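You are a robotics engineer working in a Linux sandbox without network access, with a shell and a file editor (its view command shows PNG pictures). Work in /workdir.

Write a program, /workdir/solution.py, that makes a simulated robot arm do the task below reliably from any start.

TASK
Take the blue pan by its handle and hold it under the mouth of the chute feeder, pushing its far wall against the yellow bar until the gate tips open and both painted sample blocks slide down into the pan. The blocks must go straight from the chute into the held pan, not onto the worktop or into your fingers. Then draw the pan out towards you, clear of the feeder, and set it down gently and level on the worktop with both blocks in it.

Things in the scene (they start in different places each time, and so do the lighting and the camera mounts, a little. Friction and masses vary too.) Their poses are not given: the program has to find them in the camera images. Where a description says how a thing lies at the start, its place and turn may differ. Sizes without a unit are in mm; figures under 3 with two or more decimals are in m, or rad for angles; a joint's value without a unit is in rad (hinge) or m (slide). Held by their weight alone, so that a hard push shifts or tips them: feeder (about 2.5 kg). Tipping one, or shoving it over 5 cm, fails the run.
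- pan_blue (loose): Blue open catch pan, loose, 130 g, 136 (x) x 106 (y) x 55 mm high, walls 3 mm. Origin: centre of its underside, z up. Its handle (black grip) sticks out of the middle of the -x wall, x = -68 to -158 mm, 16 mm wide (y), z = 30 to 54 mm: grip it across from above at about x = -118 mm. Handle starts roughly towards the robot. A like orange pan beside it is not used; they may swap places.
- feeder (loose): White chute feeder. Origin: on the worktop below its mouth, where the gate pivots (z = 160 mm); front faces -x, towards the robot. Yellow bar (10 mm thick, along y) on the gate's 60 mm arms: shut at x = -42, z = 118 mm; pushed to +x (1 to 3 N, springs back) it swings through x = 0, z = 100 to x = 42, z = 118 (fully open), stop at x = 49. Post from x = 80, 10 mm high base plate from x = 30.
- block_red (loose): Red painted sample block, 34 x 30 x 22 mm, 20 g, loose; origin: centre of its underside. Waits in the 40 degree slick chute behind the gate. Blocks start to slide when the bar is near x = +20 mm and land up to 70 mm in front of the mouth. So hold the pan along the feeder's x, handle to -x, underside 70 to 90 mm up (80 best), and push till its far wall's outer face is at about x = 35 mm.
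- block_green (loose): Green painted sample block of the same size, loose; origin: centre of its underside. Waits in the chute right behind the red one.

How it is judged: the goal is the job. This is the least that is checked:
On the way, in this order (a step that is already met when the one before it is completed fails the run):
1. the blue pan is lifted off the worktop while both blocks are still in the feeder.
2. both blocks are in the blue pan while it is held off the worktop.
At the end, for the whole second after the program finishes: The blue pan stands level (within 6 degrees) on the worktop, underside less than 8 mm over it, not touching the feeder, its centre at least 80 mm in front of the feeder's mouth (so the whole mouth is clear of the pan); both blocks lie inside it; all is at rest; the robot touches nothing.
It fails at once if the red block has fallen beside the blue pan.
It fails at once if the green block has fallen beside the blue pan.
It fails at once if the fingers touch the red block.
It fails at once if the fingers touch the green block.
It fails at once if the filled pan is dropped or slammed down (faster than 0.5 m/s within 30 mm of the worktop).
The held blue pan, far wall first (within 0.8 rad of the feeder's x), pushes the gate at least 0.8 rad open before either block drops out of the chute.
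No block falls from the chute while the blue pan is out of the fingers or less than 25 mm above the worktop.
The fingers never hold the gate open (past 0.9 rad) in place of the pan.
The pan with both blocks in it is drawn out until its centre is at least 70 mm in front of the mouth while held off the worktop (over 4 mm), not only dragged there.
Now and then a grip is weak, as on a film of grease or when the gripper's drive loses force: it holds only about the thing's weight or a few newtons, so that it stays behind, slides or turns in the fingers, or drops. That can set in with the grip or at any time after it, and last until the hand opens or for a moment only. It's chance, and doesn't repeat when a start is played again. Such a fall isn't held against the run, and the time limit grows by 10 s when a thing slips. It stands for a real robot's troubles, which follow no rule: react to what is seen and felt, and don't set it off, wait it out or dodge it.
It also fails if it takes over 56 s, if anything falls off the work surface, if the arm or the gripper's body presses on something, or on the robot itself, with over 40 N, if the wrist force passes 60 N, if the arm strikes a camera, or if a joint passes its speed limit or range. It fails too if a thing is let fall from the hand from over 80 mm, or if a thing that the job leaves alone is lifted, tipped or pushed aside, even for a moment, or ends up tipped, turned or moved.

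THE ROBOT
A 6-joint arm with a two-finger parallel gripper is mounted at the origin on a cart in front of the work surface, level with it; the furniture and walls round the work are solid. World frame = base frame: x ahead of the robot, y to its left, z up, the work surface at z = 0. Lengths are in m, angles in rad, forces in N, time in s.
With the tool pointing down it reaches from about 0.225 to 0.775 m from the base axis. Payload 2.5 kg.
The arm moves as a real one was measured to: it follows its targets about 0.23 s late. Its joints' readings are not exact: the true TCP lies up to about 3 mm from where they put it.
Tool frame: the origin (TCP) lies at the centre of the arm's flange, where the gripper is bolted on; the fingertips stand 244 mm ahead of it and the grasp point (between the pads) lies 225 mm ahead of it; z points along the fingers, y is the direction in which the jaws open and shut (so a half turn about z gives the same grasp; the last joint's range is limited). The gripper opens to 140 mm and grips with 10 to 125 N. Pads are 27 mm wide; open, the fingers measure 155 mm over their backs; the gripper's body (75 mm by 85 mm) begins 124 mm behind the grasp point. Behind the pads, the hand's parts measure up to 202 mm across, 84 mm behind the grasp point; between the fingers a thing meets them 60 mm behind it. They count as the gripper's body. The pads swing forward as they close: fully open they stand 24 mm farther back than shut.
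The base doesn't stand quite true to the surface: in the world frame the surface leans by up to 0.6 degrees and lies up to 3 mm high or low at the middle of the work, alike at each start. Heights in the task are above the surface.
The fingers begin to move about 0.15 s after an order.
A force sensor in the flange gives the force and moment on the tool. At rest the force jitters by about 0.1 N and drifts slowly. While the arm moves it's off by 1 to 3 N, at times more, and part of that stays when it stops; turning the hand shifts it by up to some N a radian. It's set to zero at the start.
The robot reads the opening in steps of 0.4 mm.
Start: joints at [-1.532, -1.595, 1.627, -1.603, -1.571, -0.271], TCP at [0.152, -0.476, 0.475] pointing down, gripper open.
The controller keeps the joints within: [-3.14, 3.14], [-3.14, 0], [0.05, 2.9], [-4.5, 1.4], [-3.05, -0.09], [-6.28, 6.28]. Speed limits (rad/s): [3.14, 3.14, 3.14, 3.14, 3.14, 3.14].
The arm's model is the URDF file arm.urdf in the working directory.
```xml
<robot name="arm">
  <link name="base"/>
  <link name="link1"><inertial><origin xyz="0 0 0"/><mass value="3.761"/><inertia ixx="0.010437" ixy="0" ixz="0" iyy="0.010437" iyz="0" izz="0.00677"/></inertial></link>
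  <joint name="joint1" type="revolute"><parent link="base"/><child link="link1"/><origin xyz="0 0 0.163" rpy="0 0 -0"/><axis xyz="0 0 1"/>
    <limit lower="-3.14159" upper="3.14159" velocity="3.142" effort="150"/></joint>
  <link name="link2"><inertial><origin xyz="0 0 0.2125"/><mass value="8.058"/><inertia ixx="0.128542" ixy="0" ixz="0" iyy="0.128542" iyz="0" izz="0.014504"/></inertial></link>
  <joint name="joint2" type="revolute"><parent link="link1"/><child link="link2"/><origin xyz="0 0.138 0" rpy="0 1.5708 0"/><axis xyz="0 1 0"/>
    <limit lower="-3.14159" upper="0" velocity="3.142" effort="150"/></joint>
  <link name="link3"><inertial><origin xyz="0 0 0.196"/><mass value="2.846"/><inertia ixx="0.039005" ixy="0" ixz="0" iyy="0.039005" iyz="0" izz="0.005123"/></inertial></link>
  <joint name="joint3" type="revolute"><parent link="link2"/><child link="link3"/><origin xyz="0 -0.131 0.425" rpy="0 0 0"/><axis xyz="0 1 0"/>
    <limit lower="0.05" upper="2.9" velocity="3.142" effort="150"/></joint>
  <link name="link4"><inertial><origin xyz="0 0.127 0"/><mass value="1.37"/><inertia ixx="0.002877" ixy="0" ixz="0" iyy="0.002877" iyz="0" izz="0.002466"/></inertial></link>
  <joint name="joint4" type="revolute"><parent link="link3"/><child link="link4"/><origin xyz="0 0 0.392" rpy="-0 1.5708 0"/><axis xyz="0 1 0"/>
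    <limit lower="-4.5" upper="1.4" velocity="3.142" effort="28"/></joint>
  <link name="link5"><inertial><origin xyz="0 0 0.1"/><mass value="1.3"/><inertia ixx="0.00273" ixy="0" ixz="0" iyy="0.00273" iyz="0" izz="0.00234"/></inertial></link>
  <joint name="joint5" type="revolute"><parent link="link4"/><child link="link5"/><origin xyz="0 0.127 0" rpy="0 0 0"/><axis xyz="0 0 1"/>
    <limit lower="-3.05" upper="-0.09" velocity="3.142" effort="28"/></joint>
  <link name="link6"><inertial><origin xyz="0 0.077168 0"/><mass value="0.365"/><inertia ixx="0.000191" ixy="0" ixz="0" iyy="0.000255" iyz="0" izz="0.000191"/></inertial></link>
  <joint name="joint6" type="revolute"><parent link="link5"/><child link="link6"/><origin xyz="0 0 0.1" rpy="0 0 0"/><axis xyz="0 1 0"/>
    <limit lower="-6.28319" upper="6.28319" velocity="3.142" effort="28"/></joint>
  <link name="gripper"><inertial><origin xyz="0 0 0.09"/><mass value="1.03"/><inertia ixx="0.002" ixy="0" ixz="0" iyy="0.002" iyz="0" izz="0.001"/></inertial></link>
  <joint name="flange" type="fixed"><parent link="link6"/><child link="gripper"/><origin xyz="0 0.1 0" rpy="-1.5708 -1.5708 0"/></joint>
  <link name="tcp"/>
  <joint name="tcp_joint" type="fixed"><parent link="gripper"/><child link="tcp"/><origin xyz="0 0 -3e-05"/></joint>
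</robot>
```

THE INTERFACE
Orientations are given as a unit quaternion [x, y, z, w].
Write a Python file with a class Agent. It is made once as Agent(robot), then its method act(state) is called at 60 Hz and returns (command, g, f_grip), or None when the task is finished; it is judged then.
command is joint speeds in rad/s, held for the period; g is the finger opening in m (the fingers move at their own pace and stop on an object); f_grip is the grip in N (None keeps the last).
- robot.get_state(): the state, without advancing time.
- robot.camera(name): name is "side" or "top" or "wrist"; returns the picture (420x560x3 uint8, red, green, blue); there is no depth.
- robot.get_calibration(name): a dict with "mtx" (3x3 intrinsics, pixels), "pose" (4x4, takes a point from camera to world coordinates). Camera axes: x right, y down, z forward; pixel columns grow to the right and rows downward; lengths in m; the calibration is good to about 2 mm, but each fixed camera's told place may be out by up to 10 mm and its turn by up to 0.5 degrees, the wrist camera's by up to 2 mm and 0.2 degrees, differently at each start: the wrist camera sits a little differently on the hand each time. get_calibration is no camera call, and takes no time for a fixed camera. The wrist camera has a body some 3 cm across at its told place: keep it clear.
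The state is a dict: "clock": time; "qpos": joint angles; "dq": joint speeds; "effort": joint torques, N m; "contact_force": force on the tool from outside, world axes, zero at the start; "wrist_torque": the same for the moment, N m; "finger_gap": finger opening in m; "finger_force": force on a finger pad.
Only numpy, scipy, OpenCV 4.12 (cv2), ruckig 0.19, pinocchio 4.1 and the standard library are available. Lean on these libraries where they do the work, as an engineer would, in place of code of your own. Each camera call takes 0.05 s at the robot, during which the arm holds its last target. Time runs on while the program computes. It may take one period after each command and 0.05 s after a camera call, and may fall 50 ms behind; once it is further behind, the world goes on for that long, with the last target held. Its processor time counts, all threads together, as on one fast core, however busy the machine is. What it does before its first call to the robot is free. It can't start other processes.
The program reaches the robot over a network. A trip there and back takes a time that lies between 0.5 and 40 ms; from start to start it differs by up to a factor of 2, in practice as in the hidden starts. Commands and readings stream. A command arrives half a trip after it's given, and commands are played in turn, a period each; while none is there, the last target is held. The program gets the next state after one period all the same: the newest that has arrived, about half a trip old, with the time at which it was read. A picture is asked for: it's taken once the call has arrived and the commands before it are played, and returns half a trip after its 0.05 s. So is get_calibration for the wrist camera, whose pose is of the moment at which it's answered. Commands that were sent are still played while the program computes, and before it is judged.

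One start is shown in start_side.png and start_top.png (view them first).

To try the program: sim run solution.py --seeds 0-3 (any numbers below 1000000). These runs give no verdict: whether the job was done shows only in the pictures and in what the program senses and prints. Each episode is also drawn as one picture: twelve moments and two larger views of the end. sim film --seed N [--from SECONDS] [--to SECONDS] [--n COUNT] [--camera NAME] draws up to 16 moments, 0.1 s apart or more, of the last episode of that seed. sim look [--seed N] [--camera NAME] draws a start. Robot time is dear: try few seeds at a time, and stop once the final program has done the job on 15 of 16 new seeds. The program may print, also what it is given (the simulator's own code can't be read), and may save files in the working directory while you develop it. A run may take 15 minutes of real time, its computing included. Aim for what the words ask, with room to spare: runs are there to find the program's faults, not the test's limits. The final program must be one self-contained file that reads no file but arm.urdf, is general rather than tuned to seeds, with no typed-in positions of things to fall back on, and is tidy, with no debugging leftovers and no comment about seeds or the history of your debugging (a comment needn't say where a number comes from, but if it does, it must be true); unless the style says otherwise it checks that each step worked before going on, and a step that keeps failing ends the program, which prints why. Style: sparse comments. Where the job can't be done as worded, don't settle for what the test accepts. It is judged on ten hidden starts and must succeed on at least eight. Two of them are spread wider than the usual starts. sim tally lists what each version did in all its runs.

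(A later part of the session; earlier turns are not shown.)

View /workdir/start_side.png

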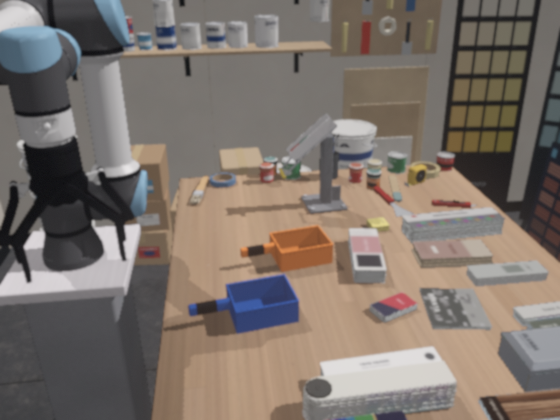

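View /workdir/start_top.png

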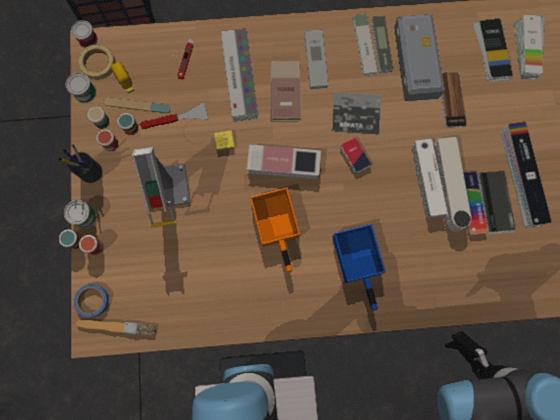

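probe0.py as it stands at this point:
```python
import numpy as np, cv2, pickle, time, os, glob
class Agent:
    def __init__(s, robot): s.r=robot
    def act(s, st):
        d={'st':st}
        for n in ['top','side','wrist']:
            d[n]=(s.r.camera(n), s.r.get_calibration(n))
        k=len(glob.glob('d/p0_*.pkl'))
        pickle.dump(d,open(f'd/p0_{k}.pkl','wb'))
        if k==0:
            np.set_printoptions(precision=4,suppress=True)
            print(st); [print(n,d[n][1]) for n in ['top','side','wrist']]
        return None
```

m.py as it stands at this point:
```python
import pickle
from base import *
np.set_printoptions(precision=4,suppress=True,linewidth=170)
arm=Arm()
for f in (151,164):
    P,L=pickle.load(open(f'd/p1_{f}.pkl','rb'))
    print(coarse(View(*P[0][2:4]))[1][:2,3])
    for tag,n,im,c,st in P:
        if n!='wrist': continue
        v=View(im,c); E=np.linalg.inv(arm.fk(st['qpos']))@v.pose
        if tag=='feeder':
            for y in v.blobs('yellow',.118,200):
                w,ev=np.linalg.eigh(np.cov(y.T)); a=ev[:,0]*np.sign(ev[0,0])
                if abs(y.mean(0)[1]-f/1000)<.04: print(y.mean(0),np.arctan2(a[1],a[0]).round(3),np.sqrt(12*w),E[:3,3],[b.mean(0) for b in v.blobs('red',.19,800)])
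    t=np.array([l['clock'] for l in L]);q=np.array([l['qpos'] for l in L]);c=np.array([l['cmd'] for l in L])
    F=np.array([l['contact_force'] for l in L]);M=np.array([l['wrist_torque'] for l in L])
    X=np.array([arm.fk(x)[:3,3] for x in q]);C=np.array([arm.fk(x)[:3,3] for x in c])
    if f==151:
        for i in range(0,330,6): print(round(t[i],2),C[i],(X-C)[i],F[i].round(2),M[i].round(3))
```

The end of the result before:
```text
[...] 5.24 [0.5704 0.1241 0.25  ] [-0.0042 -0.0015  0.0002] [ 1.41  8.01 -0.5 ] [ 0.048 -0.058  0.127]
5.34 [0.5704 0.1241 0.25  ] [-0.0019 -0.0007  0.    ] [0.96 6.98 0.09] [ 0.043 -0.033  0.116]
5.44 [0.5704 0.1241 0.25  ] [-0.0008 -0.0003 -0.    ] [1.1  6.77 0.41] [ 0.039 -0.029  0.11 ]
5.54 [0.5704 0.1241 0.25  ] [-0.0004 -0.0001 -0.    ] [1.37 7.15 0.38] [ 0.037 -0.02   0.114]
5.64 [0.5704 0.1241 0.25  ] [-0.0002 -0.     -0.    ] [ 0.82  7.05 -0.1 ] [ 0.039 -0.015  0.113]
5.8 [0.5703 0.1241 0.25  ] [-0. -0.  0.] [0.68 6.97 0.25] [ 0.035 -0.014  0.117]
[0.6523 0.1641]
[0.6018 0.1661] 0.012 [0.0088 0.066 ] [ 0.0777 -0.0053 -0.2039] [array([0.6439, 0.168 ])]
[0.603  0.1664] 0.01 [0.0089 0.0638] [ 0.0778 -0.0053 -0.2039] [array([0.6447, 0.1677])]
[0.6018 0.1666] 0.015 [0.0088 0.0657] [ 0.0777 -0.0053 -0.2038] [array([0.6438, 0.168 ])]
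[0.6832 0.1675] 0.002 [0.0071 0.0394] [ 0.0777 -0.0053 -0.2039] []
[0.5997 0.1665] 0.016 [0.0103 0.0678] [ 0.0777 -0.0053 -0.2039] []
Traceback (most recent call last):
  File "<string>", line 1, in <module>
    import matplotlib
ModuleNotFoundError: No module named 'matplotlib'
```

```bash
cd /workdir; cat > solution.py <<'E'
"""Catch the feeder's two blocks in the blue pan and set the pan down in front of it."""
from itertools import product

import cv2
import numpy as np
import pinocchio as pin
from ruckig import InputParameter, Ruckig, Trajectory
from scipy.optimize import least_squares

cv2.setNumThreads(1)

DT = 1 / 60
SETTLE = 0.55
MAX_JOINT_SPEED = 2.0
MAX_ATTEMPTS = 4

# Pan frame
PAN_BODY = np.array(list(product((-0.068, 0.068), (-0.053, 0.053), (0.0, 0.055))))
PAN_HANDLE = np.array(list(product((-0.158, -0.068), (-0.008, 0.008), (0.030, 0.054))))
FAR_WALL = 0.068
GRIP_X, GRIP_Z = -0.118, 0.041

# Feeder frame
BAR_X, BAR_Z = -0.042, 0.118
BLOCKS_Z = 0.195
PUSH_X = 0.035 - FAR_WALL
STAGE_X = -0.138
CATCH_Z = 0.081
UNDER_BAR_Z = 0.028

OPEN_GAP, EMPTY_GAP = 0.07, 0.009
FIRM_GRIP, SOFT_GRIP = 100.0, 35.0
LOOK_Z = 0.19
WATCH_TICKS = 15

HSV_RANGES = {
    "blue": [((100, 110, 35), (128, 255, 255))],
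    "orange": [((6, 195, 50), (25, 255, 255))],
    "yellow": [((20, 180, 60), (38, 255, 255))],
    "green": [((52, 60, 30), (92, 255, 255))],
    "red": [((0, 140, 35), (6, 255, 255)), ((168, 140, 35), (180, 255, 255))],
    "black": [((0, 0, 0), (180, 255, 48))],
}


class Failure(Exception):
    """The job can't go on."""


class Retry(Exception):
    """The pan has to be put down and taken again."""


def frame(x=0.0, y=0.0, z=0.0, yaw=0.0, pitch=0.0, roll=0.0):
    T = np.eye(4)
    T[:3, :3] = pin.rpy.rpyToMatrix(float(roll), float(pitch), float(yaw))
    T[:3, 3] = x, y, z
    return T


def inv(T):
    return np.linalg.inv(T)


def apply(T, points):
    return np.asarray(points) @ T[:3, :3].T + T[:3, 3]


def heading(T):
    return np.arctan2(T[1, 1], T[0, 1]) - np.pi / 2


def droop(T):
    return np.arctan2(-T[2, 0], T[2, 2])


def level(T, z=0.0):
    return frame(T[0, 3], T[1, 3], z, heading(T))


def blend(A, B, u):
    T = np.eye(4)
    T[:3, :3] = A[:3, :3] @ pin.exp3(u * pin.log3(A[:3, :3].T @ B[:3, :3]))
    T[:3, 3] = (1 - u) * A[:3, 3] + u * B[:3, 3]
    return T


def separation(A, B):
    turn = np.linalg.norm(pin.log3(A[:3, :3].T @ B[:3, :3]))
    return max(np.linalg.norm(A[:3, 3] - B[:3, 3]), 0.3 * turn)


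def profile(length, speed, accel):
    """Fraction of a rest-to-rest move done at each control tick."""
    length = max(length, 1e-4)
    request, path = InputParameter(1), Trajectory(1)
    request.current_position, request.target_position = [0.0], [length]
    request.max_velocity, request.max_acceleration, request.max_jerk = [speed], [accel], [8 * accel]
    Ruckig(1).calculate(request, path)
    times = np.minimum(np.arange(DT, path.duration + DT, DT), path.duration)
    return [path.at_time(t)[0][0] / length for t in times]


def hull_distance(corners, points):
    """Signed distance of 2D points from the convex hull of corners, negative inside."""
    hull = corners[cv2.convexHull(corners.astype(np.float32), returnPoints=False).ravel()]
    edges = np.roll(hull, -1, axis=0) - hull
    normals = edges[:, ::-1] * (1, -1) / np.linalg.norm(edges, axis=1, keepdims=True)
    return (points @ normals.T - (hull * normals).sum(axis=1)).max(axis=1)


def pan_clearance(a, b):
    """Gap between the footprints of two pans."""
    outline = np.vstack([np.linspace(p, q, 12) for part in (PAN_BODY, PAN_HANDLE)
                         for p, q in product(part[::2], repeat=2)])
    points = apply(inv(a) @ b, outline)[:, :2]
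    return min(hull_distance(part[::2, :2], points).min() for part in (PAN_BODY, PAN_HANDLE))


class Arm:
    """Kinematics of the hand frame: at the grasp point, z back along the fingers, x to the camera."""
    HAND = frame(z=0.225, roll=np.pi)

    def __init__(self):
        self.model = pin.buildModelFromUrdf("arm.urdf")
        self.data = self.model.createData()
        self.tcp = self.model.getFrameId("tcp")

    def fk(self, q):
        pin.framesForwardKinematics(self.model, self.data, np.asarray(q))
        return self.data.oMf[self.tcp].homogeneous @ self.HAND

    def ik(self, hand, q):
        goal = pin.SE3(hand @ inv(self.HAND))
        for _ in range(30):
            pin.framesForwardKinematics(self.model, self.data, q)
            error = pin.log6(self.data.oMf[self.tcp].actInv(goal)).vector
            if np.linalg.norm(error) < 1e-5:
                if np.all((q > self.model.lowerPositionLimit) & (q < self.model.upperPositionLimit)):
                    return q
                break
            J = pin.computeFrameJacobian(self.model, self.data, q, self.tcp)
            q = q + np.linalg.solve(J.T @ J + 1e-6 * np.eye(6), J.T @ error)
        raise Failure(f"the hand can't reach {hand[:3, 3].round(3)}")


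class View:
    """A picture and the camera that took it."""

    def __init__(self, image, intrinsics, pose):
        self.hsv = cv2.cvtColor(image, cv2.COLOR_RGB2HSV)
        self.K, self.pose = np.asarray(intrinsics), np.asarray(pose)
        self.to_camera = inv(self.pose)

    def mask(self, colour):
        return np.bitwise_or.reduce([cv2.inRange(self.hsv, *r) for r in HSV_RANGES[colour]])

    def project(self, T, points):
        p = apply(self.to_camera @ T, points) @ self.K.T
        return p[:, :2] / np.maximum(p[:, 2:], 1e-3)

    def lift(self, pixels, z):
        """World x, y of pixels that show things at height z."""
        rays = np.c_[pixels, np.ones(len(pixels))] @ (self.pose[:3, :3] @ inv(self.K)).T
        return self.pose[:2, 3] + rays[:, :2] * (z - self.pose[2, 3]) / rays[:, 2:]

    def draw(self, polygon):
        canvas = np.zeros(self.hsv.shape[:2], np.uint8)
        return cv2.fillPoly(canvas, [np.round(polygon).astype(np.int32)], 1) > 0

    def silhouette(self, T, corners):
        return self.draw(cv2.convexHull(self.project(T, corners).astype(np.float32)))

    def blobs(self, colour, z, min_area):
        """World x, y of the pixels of each blob larger than min_area (m^2) at height z."""
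        count, labels, stats, _ = cv2.connectedComponentsWithStats(self.mask(colour))
        pixel_area = ((self.pose[2, 3] - z) / self.K[0, 0]) ** 2
        found = []
        for i in range(1, count):
            u, v, w, h, area = stats[i]
            if area * pixel_area > min_area:
                found.append(self.lift(np.argwhere(labels[v:v + h, u:u + w] == i)[:, ::-1] + (u, v), z))
        return found

    def contours(self, colour):
        found, _ = cv2.findContours(self.mask(colour), cv2.RETR_EXTERNAL, cv2.CHAIN_APPROX_NONE)
        return sorted((c[:, 0] for c in found if cv2.contourArea(c) > 500), key=cv2.contourArea)[::-1]

    def free_edge(self, contour):
        """Contour points that lie neither on the picture's border nor against the black fingers."""
        hidden = cv2.dilate(self.mask("black"), np.ones((5, 5), np.uint8))
        hidden[[0, -1], :] = hidden[:, [0, -1]] = 255
        edge = contour[hidden[contour[:, 1], contour[:, 0]] == 0]
        return edge[::len(edge) // 150 + 1].astype(float)

    def fit_pan(self, edge, pose_of, start, scales=(2.0,)):
        """Fit the parameters of pose_of to an outline; also give the share of points on the model."""
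        def residual(p):
            T = pose_of(*p)
            return 0.4 + np.minimum(hull_distance(self.project(T, PAN_BODY), edge),
                                    hull_distance(self.project(T, PAN_HANDLE), edge))

        for scale in scales:
            fit = least_squares(residual, start, loss="cauchy", f_scale=scale, x_scale=(0.01, 0.01, 0.1),
                                xtol=1e-4, ftol=1e-4, max_nfev=20)
            start = fit.x
        return pose_of(*start), np.mean(np.abs(fit.fun) < 2.5)

    def find_pan(self, colour):
        """Pose of a pan that stands on the worktop, or None."""
        best, best_score = None, 0.7
        handle_like = (self.mask(colour) | self.mask("black")) > 0
        for contour in self.contours(colour)[:4]:
            edge = self.free_edge(contour)
            centre, size, angle = cv2.minAreaRect(self.lift(contour, 0.05).astype(np.float32))
            if len(edge) < 30 or not 0.07 < min(size) <= max(size) < 0.26:
                continue
            blob = self.draw(contour)
            for yaw in np.radians(angle + np.arange(0, 360, 90)):
                pan, _ = self.fit_pan(edge, lambda x, y, a: frame(x, y, 0, a), (*centre, yaw), (10.0, 1.5))
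                body, handle = self.silhouette(pan, PAN_BODY), self.silhouette(pan, PAN_HANDLE)
                score = np.sum(body & blob | handle & handle_like) / np.sum(body | handle | blob)
                if score > best_score:
                    best, best_score = pan, score
        return best

    def find_feeder(self):
        """Pose of the feeder, from a yellow bar with the red and the green block behind it, or None."""
        reds, greens = ([b.mean(axis=0) for b in self.blobs(c, BLOCKS_Z, 2e-4)] for c in ("red", "green"))
        best, best_error = None, 0.04
        for bar, red, green in product(self.blobs("yellow", BAR_Z, 2e-4), reds, greens):
            centre = bar.mean(axis=0)
            if np.linalg.norm(red - centre) > 0.1:
                continue
            spread, axes = np.linalg.eigh(np.cov(bar.T))
            width, length = np.sqrt(12 * np.abs(spread))
            if width > 0.016 or not 0.045 < length < 0.09:
                continue
            ahead = axes[:, 0] * np.sign(axes[:, 0] @ (red - centre))
            error = max(np.linalg.norm(red - centre - 0.043 * ahead), np.linalg.norm(green - red - 0.03 * ahead))
            if error < best_error:
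                best, best_error = frame(*(centre - BAR_X * ahead), 0, np.arctan2(ahead[1], ahead[0])), error
        return best

    def blocks_in(self, pan):
        """Picture positions of the blocks seen inside the pan's rim."""
        inside = self.silhouette(pan, PAN_BODY[1::2])
        seen = [np.argwhere(inside & (self.mask(c) > 0)) for c in ("red", "green")]
        return np.array([pixels.mean(axis=0) for pixels in seen if len(pixels) > 60])


class Agent:
    """The job is a generator of joint targets, one for each control tick."""

    def __init__(self, robot):
        self.robot, self.arm = robot, Arm()
        self.job = self.run()
        self.state = self.q = None
        self.gap, self.force = OPEN_GAP, FIRM_GRIP
        self.wrist_intrinsics = self.wrist_mount = None
        self.feeder = self.other_pan = None
        self.grip = None  # the pan's pose in the hand frame while it is held
        self.route = []
        self.drawn_out = False
        self.ticks_unwatched = 0

    def act(self, state):
        self.state = state
        if self.q is None:
            self.q = np.array(state["qpos"])
        try:
            target = next(self.job)
        except StopIteration:
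            return None
        except Failure as failure:
            print(f"Stopped: {failure}")
            return None
        speeds = (target - self.q) / DT
        speeds /= max(1.0, np.abs(speeds).max() / MAX_JOINT_SPEED)
        self.q = self.q + speeds * DT
        return speeds, self.gap, self.force

    # Sensing

    def hand(self):
        return self.arm.fk(self.state["qpos"])

    def moment(self):
        """Moment about the jaws' axis; it grows as the pan is pressed down or back."""
        return self.hand()[:3, 1] @ self.state["wrist_torque"]

    def top_view(self):
        calibration = self.robot.get_calibration("top")
        return View(self.robot.camera("top"), calibration["mtx"], calibration["pose"])

    def wrist_view(self, hand):
        return View(self.robot.camera("wrist"), self.wrist_intrinsics, hand @ self.wrist_mount)

    def measure_grip(self, view, guess):
        """The pan's pose in the hand frame, free to slide and turn between the pads, or None."""
        contours = view.contours("blue")
        edge = view.free_edge(contours[0]) if contours else []
        if len(edge) < 30:
            return None
        grip, agreement = view.fit_pan(edge, lambda x, z, a: frame(x, 0, z, pitch=a) @ guess, (0, 0, 0), (6.0, 1.5))
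        return grip if agreement > 0.45 else None

    def check_grip(self):
        view = self.wrist_view(np.eye(4))
        self.ticks_unwatched = 0
        grip = self.measure_grip(view, self.grip)
        if grip is None or np.abs(apply(grip, PAN_BODY) - apply(self.grip, PAN_BODY)).max() > 0.008:
            raise Retry("the pan slipped in the fingers")
        return view

    # Motion

    def wait(self, seconds):
        for _ in range(round(seconds / DT)):
            yield self.q

    def move(self, goal, speed=0.4, accel=1.0):
        start = self.arm.fk(self.q)
        for u in profile(separation(start, goal), speed, accel):
            yield self.arm.ik(blend(start, goal, u), self.q)

    def go(self, goal, speed=0.4, accel=1.0):
        yield from self.move(goal, speed, accel)
        yield from self.wait(SETTLE)
        if separation(self.hand(), goal) > 0.005:
            raise Failure("the arm is held back from its target")

    def watched(self, motion):
        for target in motion:
            self.ticks_unwatched += 1
            if self.state["finger_gap"] < EMPTY_GAP:
                raise Retry("the pan left the fingers")
            if self.ticks_unwatched >= WATCH_TICKS:
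                self.check_grip()
            yield target

    def hand_for(self, pan):
        """Upright hand pose that brings the held pan to a level pose."""
        return pan @ frame(self.grip_x, 0, GRIP_Z)

    def carry(self, pan, speed, accel=0.6):
        yield from self.watched(self.move(self.hand_for(pan), speed, accel))

    def touch_down(self, depth):
        """Sink until the worktop takes the pan's weight; False if it doesn't within depth."""
        moment, lift = self.moment(), self.state["contact_force"][2]
        for target in self.move(frame(z=-depth) @ self.arm.fk(self.q), 0.012, 0.2):
            if self.moment() < moment - 0.12 or self.state["contact_force"][2] > lift + 10:
                yield from self.move(self.hand(), 0.1, 2.0)
                return True
            yield target
        return False

    # Steps

    def survey(self):
        """Find the feeder and both pans; give the blue pan's rough pose."""
        calibration = self.robot.get_calibration("wrist")
        self.wrist_intrinsics, self.wrist_mount = calibration["mtx"], inv(self.hand()) @ calibration["pose"]
        for _ in range(3):
            top = self.top_view()
            rough, pan = top.find_feeder(), top.find_pan("blue")
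            if rough is not None and pan is not None:
                break
        else:
            raise Failure(f"the top camera doesn't show the {'feeder' if rough is None else 'blue pan'}")
        other = top.find_pan("orange")
        for x, z in ((-0.10, 0.24), (-0.12, 0.28), (-0.09, 0.26)):
            yield from self.go(rough @ frame(x, 0, z), 0.5, 1.2)
            self.feeder = self.wrist_view(self.hand()).find_feeder()
            if self.feeder is not None:
                break
        else:
            raise Failure("the wrist camera doesn't show the feeder's bar and blocks")
        top_error = frame(*(apply(self.feeder, (BAR_X, 0, 0)) - apply(rough, (BAR_X, 0, 0))))
        self.other_pan = None if other is None else top_error @ other
        return top_error @ pan

    def inspect(self, guess):
        """Look at the standing pan from above; give its pose and the number of blocks in it."""
        for height in (LOOK_Z, LOOK_Z, LOOK_Z + 0.1, LOOK_Z):
            yield from self.go(guess @ frame(-0.085, 0, height))
            view = self.wrist_view(self.hand())
            pan = view.find_pan("blue")
            if pan is None:
                pan = self.top_view().find_pan("blue")
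            elif separation(pan, guess) < 0.04:
                return pan, len(view.blocks_in(pan))
            guess = guess if pan is None else pan
        raise Failure("the blue pan isn't seen standing upright on the worktop")

    def grasp(self, pan):
        self.grip_x = GRIP_X
        yield from self.move(pan @ frame(GRIP_X, 0, 0.10))
        yield from self.go(self.hand_for(pan), 0.2)
        self.gap, self.force = 0.0, FIRM_GRIP
        for _ in range(round(2.0 / DT)):
            if self.state["finger_force"] > 0.5 * FIRM_GRIP:
                break
            yield self.q
        yield from self.wait(0.2)
        if not EMPTY_GAP < self.state["finger_gap"] < 0.025:
            raise Retry("the fingers didn't close on the handle")
        self.grip = self.measure_grip(self.wrist_view(np.eye(4)), frame(-GRIP_X, 0, -GRIP_Z))
        if self.grip is None:
            raise Retry("the pan isn't where it should be in the fingers")
        self.grip_x = -self.grip[0, 3]
        self.route = [pan]
        yield from self.carry(level(pan, UNDER_BAR_Z), 0.1)
        yield from self.watched(self.wait(0.3))
        self.check_grip()

    def near_feeder(self, pan):
        x, y, _ = apply(inv(self.feeder) @ pan, PAN_BODY).T
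        return x.max() > BAR_X - 0.015 and y.min() < 0.07 and y.max() > -0.07

    def is_free(self, pan, margin=0.015):
        return self.other_pan is None or pan_clearance(self.other_pan, pan) > margin

    def bring_to_feeder(self, pan):
        """Carry the pan to the front of the bar, going round the bar and never up into it."""
        side = np.clip((inv(self.feeder) @ pan)[1, 3], -0.15, 0.15)
        corner, stage = self.feeder @ frame(STAGE_X, side), self.feeder @ frame(STAGE_X)
        self.route = [blend(a, b, u) for a, b in ((pan, corner), (corner, stage)) for u in np.linspace(0, 1, 20)]
        if self.near_feeder(pan):
            yield from self.carry(level(corner, UNDER_BAR_Z), 0.15)
            pan = corner
        yield from self.carry(level(pan, CATCH_Z), 0.2)
        yield from self.watched(self.wait(0.15))
        yield from self.carry(level(corner, CATCH_Z), 0.3)
        yield from self.carry(level(stage, CATCH_Z), 0.25)
        yield from self.watched(self.wait(SETTLE))

    def catch_blocks(self):
        moment = self.moment()
        for wall_x in (PUSH_X, PUSH_X + 0.004):
            for target in self.carry(self.feeder @ frame(wall_x, 0, CATCH_Z), 0.09, 0.4):
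                if abs(self.moment() - moment) > 1.8:
                    raise Retry("the pan met more resistance than the gate's")
                yield target
            before = []
            for _ in range(12):
                yield from self.wait(0.15)
                blocks = self.check_grip().blocks_in(self.grip)
                if len(blocks) == len(before) == 2 and np.abs(blocks - before).max() < 3:
                    return
                before = blocks
        yield from self.carry(self.feeder @ frame(STAGE_X, 0, CATCH_Z), 0.12)
        raise Retry(f"{len(blocks)} of 2 blocks came into the pan")

    def deliver(self, height):
        """Draw the filled pan out and set it down."""
        places = [self.feeder @ frame(STAGE_X, y) for y in sorted(np.linspace(-0.06, 0.06, 13), key=abs)]
        place = next((p for p in places if self.is_free(p)), None)
        if place is None:
            raise Retry("there is no free place in front of the feeder")
        self.route = [place]
        yield from self.carry(level(place, height), 0.12, 0.4)
        yield from self.watched(self.wait(0.3))
        if len(self.check_grip().blocks_in(self.grip)) < 2:
            raise Retry("a block is missing from the pan")
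        self.drawn_out = True
        yield from self.carry(level(place, 0.012), 0.1, 0.4)
        self.force = SOFT_GRIP
        yield from self.wait(SETTLE)
        if not (yield from self.touch_down(0.028)):
            print("The touchdown wasn't felt.")

    def sagging_grip(self):
        view = self.wrist_view(np.eye(4))
        grips = (self.measure_grip(view, frame(pitch=a) @ self.grip) for a in (0.3, 0.0, 0.8, 1.4))
        return next((g for g in grips if g is not None and np.abs(inv(g)[2, 3] - GRIP_Z) < 0.04), None)

    def put_down_after_slip(self):
        """Stand the pan's far edge on a free spot and lower the handle round that edge."""
        yield from self.wait(SETTLE)
        grip = self.sagging_grip()
        if grip is None or self.state["finger_gap"] < EMPTY_GAP:
            return
        edge = frame(FAR_WALL)
        here = level(self.hand() @ grip @ edge) @ inv(edge)
        if self.near_feeder(here):
            overlap = apply(inv(self.feeder) @ here, PAN_BODY)[:, 0].max() - 0.012
            here = here @ frame(-max(overlap, 0.0))
        spots = [here] + sorted(self.route, key=lambda p: separation(p, here))
        spot = next((p for p in spots if self.is_free(p)), spots[-1])
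        if not self.is_free(here, 0.0):
            yield from self.move(level(self.hand(), 0.27), 0.15, 0.4)
            yield from self.go(spot @ frame(GRIP_X / 2, 0, 0.27), 0.2, 0.4)
            grip = self.sagging_grip()
            if grip is None or self.state["finger_gap"] < EMPTY_GAP:
                return

        def hand_at(pitch):
            pose = spot @ edge @ frame(pitch=pitch) @ inv(edge) @ inv(grip)
            return level(pose, max(pose[2, 3], 0.03))

        pitch = max(droop(grip), 0.0)
        yield from self.move(level(hand_at(pitch), self.hand()[2, 3]), 0.15, 0.4)
        yield from self.move(frame(z=0.008) @ hand_at(pitch), 0.1, 0.4)
        self.force = SOFT_GRIP
        for u in profile(0.19 * pitch, 0.1, 0.4):
            yield self.arm.ik(frame(z=0.008) @ hand_at((1 - u) * pitch), self.q)
        yield from self.wait(SETTLE)
        yield from self.touch_down(0.012)

    def release(self):
        """Let go and rise; give the place where the pan should be."""
        self.gap, self.grip = OPEN_GAP, None
        yield from self.wait(0.3)
        for _ in range(round(2.0 / DT)):
            if self.state["finger_gap"] > 0.7 * OPEN_GAP:
                break
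            yield self.q
        else:
            raise Failure("the fingers don't open")
        hand = self.arm.fk(self.q)
        yield from self.move(level(hand, max(hand[2, 3], 0.11)), 0.2)
        return level(hand) @ frame(-GRIP_X)

    def run(self):
        guess = yield from self.survey()
        pan, blocks = yield from self.inspect(guess)
        trouble = None
        for _ in range(MAX_ATTEMPTS):
            try:
                yield from self.grasp(pan)
                if blocks < 2:
                    yield from self.bring_to_feeder(pan)
                    yield from self.catch_blocks()
                yield from self.deliver(CATCH_Z if blocks < 2 else UNDER_BAR_Z)
                trouble = "the pan didn't end up clear of the feeder with both blocks in it"
            except Retry as retry:
                trouble = str(retry)
                print(f"At {self.state['clock']:.1f} s {trouble}.")
                if self.grip is not None:
                    yield from self.put_down_after_slip()
            guess = yield from self.release()
            pan, blocks = yield from self.inspect(guess)
            distance = -(inv(self.feeder) @ pan)[0, 3]
            if self.drawn_out and blocks == 2 and distance > 0.10:
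                print(f"Done: both blocks lie in the pan, {1000 * distance:.0f} mm in front of the mouth.")
                return
        raise Failure(f"{MAX_ATTEMPTS} attempts failed; in the last, {trouble}")
E
cat > m.py <<'E'
import pickle,time
from solution import *
np.set_printoptions(precision=4,suppress=True,linewidth=170)
def S(T): return None if T is None else np.r_[T[:2,3],heading(T)]
for k in range(12):
    d=pickle.load(open(f'd/p0_{k}.pkl','rb')); im,c=d['top']; v=View(im,c['mtx'],c['pose']); t=time.time()
    b,o=v.find_pan('blue'),v.find_pan('orange')
    print(k,S(b),S(o),S(v.find_feeder()),round(time.time()-t,2), o is not None and round(pan_clearance(o,b),3))
for f in (151,164):
    P,L=pickle.load(open(f'd/p1_{f}.pkl','rb'))
    for tag,n,im,c,st in P:
        v=View(im,c['mtx'],c['pose']); print(tag,n,S(v.find_pan('blue')),S(v.find_feeder()))
E
python m.py
```

```text
0 [ 0.5674 -0.2534  0.1139] [ 0.5833 -0.1128  0.1259] [0.6588 0.1797 0.0266] 0.07 0.031
1 [ 0.5198 -0.003   0.0655] [ 0.5848 -0.3127  0.1771] [0.5674 0.2418 0.1691] 0.07 0.203
2 [ 0.5879 -0.128   0.1994] [ 0.5787 -0.2975 -0.1795] [0.6663 0.1523 0.2828] 0.06 0.041
3 [ 0.5004 -0.2809 -0.3359] [ 0.5802 -0.122  -0.0609] [ 0.6524  0.1644 -0.0047] 0.05 0.044
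4 [ 0.4998 -0.3135  0.1991] [ 0.5824 -0.109   0.3572] [0.6318 0.2002 0.0183] 0.1 0.06
5 [ 0.5599 -0.3422  0.3236] [ 0.5543 -0.0529 -0.1136] [0.601  0.1156 0.1174] 0.06 0.157
6 [ 0.5764 -0.3536  0.3197] [ 0.5692 -0.0694  0.083 ] [0.6347 0.182  0.0815] 0.05 0.163
7 [ 0.4534 -0.2178 -0.0475] [ 0.5969 -0.351   0.125 ] [0.5739 0.165  0.0827] 0.11 0.033
8 [ 0.537  -0.071   0.1764] [ 0.5854 -0.2796  0.1996] [0.6218 0.0799 0.0357] 0.09 0.107
Traceback (most recent call last):
  File "/workdir/m.py", line 8, in <module>
    print(k,S(b),S(o),S(v.find_feeder()),round(time.time()-t,2), o is not None and round(pan_clearance(o,b),3))
                                                                                         ~~~~~~~~~~~~~^^^^^
  File "/workdir/solution.py", line 116, in pan_clearance
    points = apply(inv(a) @ b, outline)[:, :2]
                   ~~~~~~~^~~
ValueError: matmul: Input operand 1 does not have enough dimensions (has 0, gufunc core with signature (n?,k),(k,m?)->(n?,m?) requires 1)
```

```bash
cd /workdir; cat > m2.py <<'E'
import pickle,time
from solution import *
np.set_printoptions(precision=4,suppress=True,linewidth=170)
crops=[]
for k in (5,9,10,11):
    d=pickle.load(open(f'd/p0_{k}.pkl','rb')); im,c=d['top']; v=View(im,c['mtx'],c['pose'])
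    m=np.dstack([v.mask('blue'),v.mask('black'),v.mask('orange')])
    crops.append(cv2.resize(np.vstack([im[150:350,220:450,::-1],m[150:350,220:450]]),None,fx=2,fy=2,interpolation=0))
    for c in v.contours('blue')[:4]: print(k,cv2.minAreaRect(v.lift(c,.05).astype('f')),len(v.free_edge(c)))
cv2.imwrite('d/m.png',np.hstack(crops))
E
python m2.py
```

View /workdir/d/m.png

```text
5 ((0.5435271859169006, -0.34347784519195557), (0.1682179570198059, 0.10861992835998535), 19.56737518310547) 82
9 ((0.5479549765586853, -0.34171754121780396), (0.10950785130262375, 0.16866172850131989), 77.58464813232422) 26
10 ((0.4660077691078186, -0.15046826004981995), (0.1676965206861496, 0.10778854787349701), 12.761287689208984) 135
11 ((0.44674915075302124, -0.38295209407806396), (0.11490440368652344, 0.1692766398191452), 81.0731201171875) 95
```

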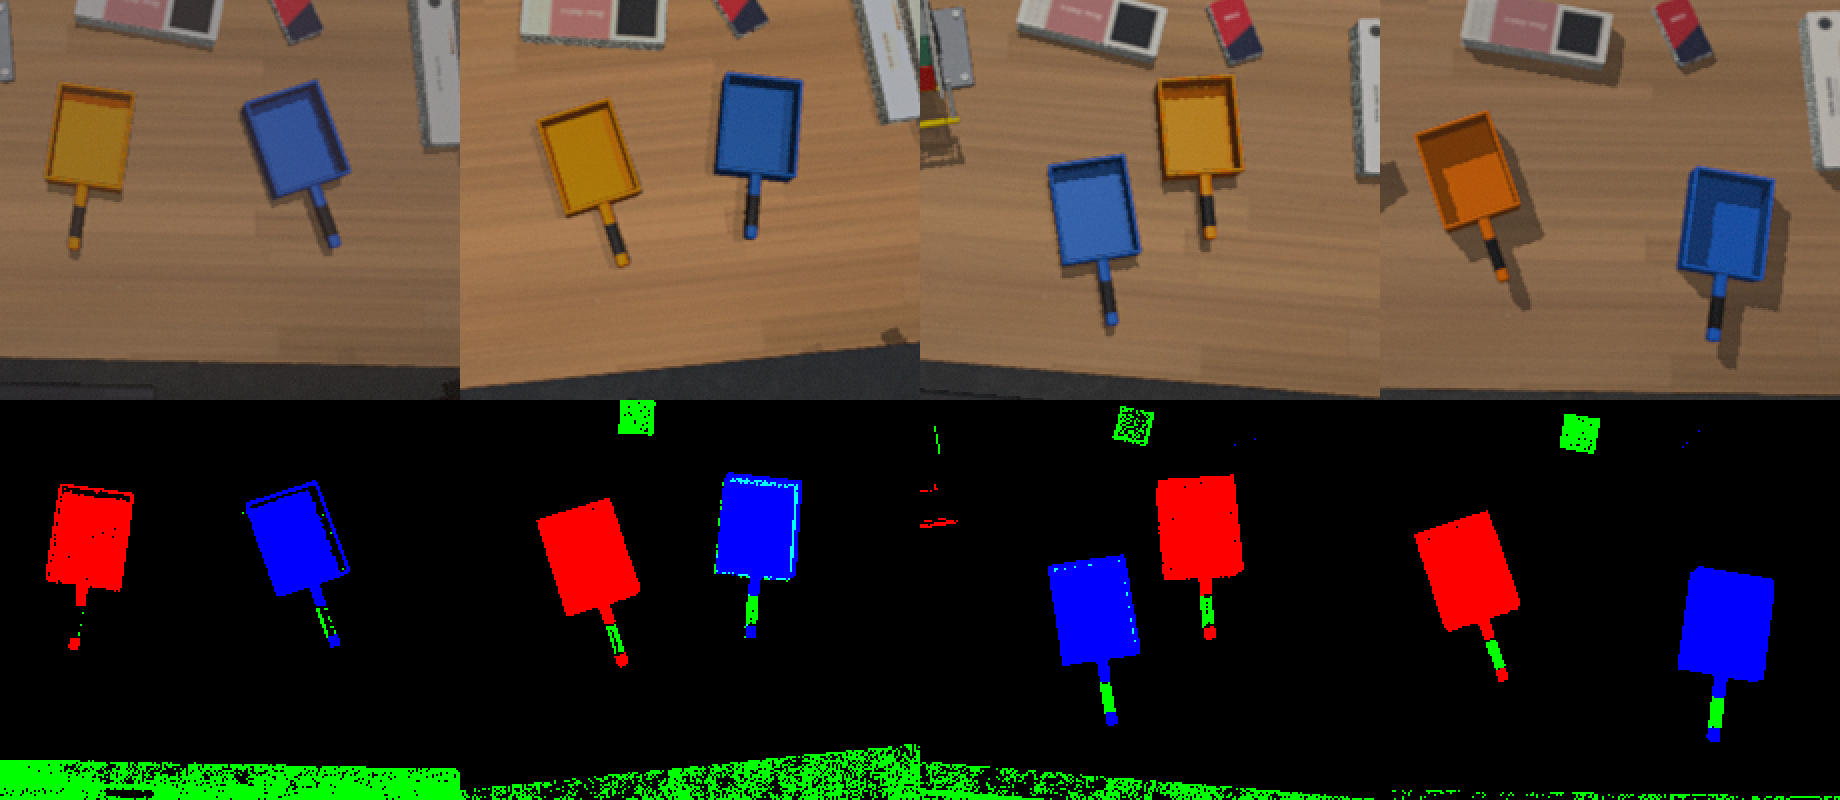

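```bash
cd /workdir; python - <<'E'
s=open('solution.py').read()
s=s.replace('((100, 110, 35), (128, 255, 255))','((98, 75, 30), (130, 255, 255))')
s=s.replace('((6, 195, 50), (25, 255, 255))','((6, 190, 50), (25, 255, 255))')
s=s.replace('''        hidden = cv2.dilate(self.mask("black"), np.ones((5, 5), np.uint8))
''','''        black = cv2.medianBlur(self.mask("black") & ~self.mask("blue"), 5)
        hidden = cv2.dilate(black, np.ones((7, 7), np.uint8))
''')
s=s.replace("self.hsv = cv2.cvtColor(image, cv2.COLOR_RGB2HSV)","self.hsv = cv2.cvtColor(image, cv2.COLOR_RGB2HSV)")
open('solution.py','w').write(s)
E
python m.py; cat > m2.py <<'E'
import pickle,time
from solution import *
for k in range(12):
    d=pickle.load(open(f'd/p0_{k}.pkl','rb')); im,c=d['top']; v=View(im,c['mtx'],c['pose'])
    f=v.find_feeder()
    def at(p):
        u,w=v.project(f,[p])[0].round().astype(int); return v.hsv[w,u]
    w=View(d['wrist'][0],c['mtx'],c['pose']).hsv
    fg=w[330:400,90:130].reshape(-1,3)
    print(k,'wood',np.percentile(v.hsv[280:320,150:250].reshape(-1,3),[50,99],axis=0).astype(int).tolist(),'red',at((0,0,.195)),'green',at((.028,0,.21)),'bar',at((-.042,0,.118)),'wrist wood',w[60,100],'finger',np.percentile(w[380:415,220:340].reshape(-1,3),[50,95],axis=0).astype(int).tolist())
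E
python m2.py
```

```text
0 [ 0.5679 -0.2531  0.1161] [ 0.5833 -0.1127  0.127 ] [0.6588 0.1797 0.0266] 0.13 0.031
1 [ 0.0417 -0.7929  1.2636] [ 0.5848 -0.3127  0.1753] [0.5674 0.2418 0.1691] 0.14 0.382
2 [ 0.5878 -0.1281  0.1979] [ 0.5786 -0.2975 -0.1801] [0.6663 0.1523 0.2828] 0.15 0.041
3 [ 0.5007 -0.281  -0.3334] [ 0.5802 -0.122  -0.0602] [ 0.6524  0.1644 -0.0047] 0.12 0.044
4 [ 0.5005 -0.316   0.1894] [ 0.5825 -0.1089  0.3578] [0.6318 0.2002 0.0183] 0.09 0.063
5 [ 0.5595 -0.341   0.3286] [ 0.5545 -0.0529 -0.1147] [0.601  0.1156 0.1174] 0.09 0.156
6 [ 0.5757 -0.3573  0.3197] [ 0.5693 -0.0694  0.0821] [0.6347 0.182  0.0815] 0.09 0.167
7 [ 0.4528 -0.2178 -0.0435] [ 0.597  -0.3509  0.131 ] [0.5739 0.165  0.0827] 0.08 0.034
8 [ 0.5372 -0.0711  0.1756] [ 0.5853 -0.2794  0.1979] [0.6218 0.0799 0.0357] 0.19 0.106
9 [ 0.5635 -0.3474 -0.2208] [ 0.5443 -0.1055  0.2036] [0.6645 0.2694 0.2365] 0.11 0.112
10 [ 0.4818 -0.1478  0.2243] [ 0.6096 -0.2875  0.135 ] [0.6082 0.086  0.23  ] 0.12 0.049
11 [ 0.4622 -0.389  -0.1568] [ 0.5279 -0.0368  0.3429] [0.6022 0.2496 0.0119] 0.12 0.178
start top [ 0.5878 -0.1281  0.1979] [0.6663 0.1523 0.2828]
start side [ 0.5964 -0.1552  0.1769] None
pan high wrist [ 0.5937 -0.14   -2.9308] None
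feeder wrist [ 0.5966 -0.14    0.2089] [0.673  0.1422 0.2959]
feeder wrist [ 0.596  -0.1399  0.2166] [0.6745 0.141  0.293 ]
feeder wrist [ 0.5965 -0.1401  0.2016] None
feeder wrist [ 0.5961 -0.1403  0.1919] None
pan wrist [ 0.5936 -0.1403  0.2101] None
pan wrist [ 0.5944 -0.1397 -2.9327] None
pan top [ 0.5878 -0.1281  0.1991] [0.6662 0.1525 0.2845]
start top [ 0.5007 -0.281  -0.3334] [ 0.6524  0.1644 -0.0047]
start side [ 0.4916 -0.282  -0.3063] None
pan high wrist [ 0.4949 -0.2797 -0.3181] None
feeder wrist None [0.6438 0.1665 0.0126]
feeder wrist None [0.645  0.1662 0.0103]
feeder wrist None [0.6438 0.1672 0.0135]
feeder wrist None None
pan wrist [ 0.4945 -0.2798 -0.3177] None
pan wrist [ 0.4947 -0.2796 -0.3161] None
pan top [ 0.5007 -0.2809 -0.3343] [ 0.6523  0.164  -0.0079]
0 wood [[14, 117, 149], [18, 123, 159]] red [  2 222 131] green [ 73 121  76] bar [ 25 248 186] wrist wood [ 18  92 242] finger [[132, 34, 30], [165, 76, 36]]
1 wood [[14, 111, 138], [18, 117, 146]] red [  0 203 127] green [ 75 119  86] bar [ 24 246 189] wrist wood [ 19  86 243] finger [[120, 26, 35], [160, 53, 40]]
2 wood [[15, 124, 138], [16, 130, 146]] red [  2 219 112] green [ 70 115  89] bar [ 25 243 196] wrist wood [ 18 102 243] finger [[132, 30, 34], [165, 64, 39]]
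3 wood [[15, 113, 139], [18, 119, 147]] red [  2 224 117] green [ 73 107  76] bar [ 25 246 198] wrist wood [ 15  96 230] finger [[120, 31, 34], [158, 66, 39]]
4 wood [[15, 115, 149], [16, 121, 161]] red [  2 233 139] green [ 74 125  88] bar [ 30 243 170] wrist wood [ 20  84 245] finger [[120, 27, 32], [165, 64, 38]]
5 wood [[14, 111, 129], [16, 118, 137]] red [  4 191 107] green [69 83 80] bar [ 29 243 151] wrist wood [ 19  89 243] finger [[110, 36, 27], [165, 88, 34]]
6 wood [[14, 124, 147], [17, 129, 156]] red [  1 220 116] green [ 72 115  89] bar [ 30 246 163] wrist wood [ 20  94 245] finger [[104, 44, 24], [165, 102, 30]]
7 wood [[14, 115, 127], [16, 122, 134]] red [  2 238 121] green [ 75 120  68] bar [ 28 243 164] wrist wood [ 18  92 243] finger [[129, 41, 27], [168, 96, 33]]
8 wood [[14, 117, 146], [15, 123, 155]] red [  4 195 131] green [68 74 96] bar [ 25 249 211] wrist wood [ 17 108 237] finger [[105, 25, 32], [165, 57, 37]]
9 wood [[14, 130, 156], [15, 136, 166]] red [  3 236 145] green [ 69 111  87] bar [ 29 246 170] wrist wood [ 19 101 245] finger [[120, 39, 27], [168, 91, 33]]
10 wood [[15, 116, 141], [16, 123, 150]] red [  1 204 114] green [ 75 114  78] bar [ 26 243 185] wrist wood [ 20  86 245] finger [[128, 20, 38], [170, 49, 50]]
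11 wood [[14, 113, 134], [15, 120, 141]] red [  2 205  86] green [ 77 114  56] bar [ 26 246 191] wrist wood [ 19  83 245] finger [[129, 28, 35], [162, 60, 40]]
```

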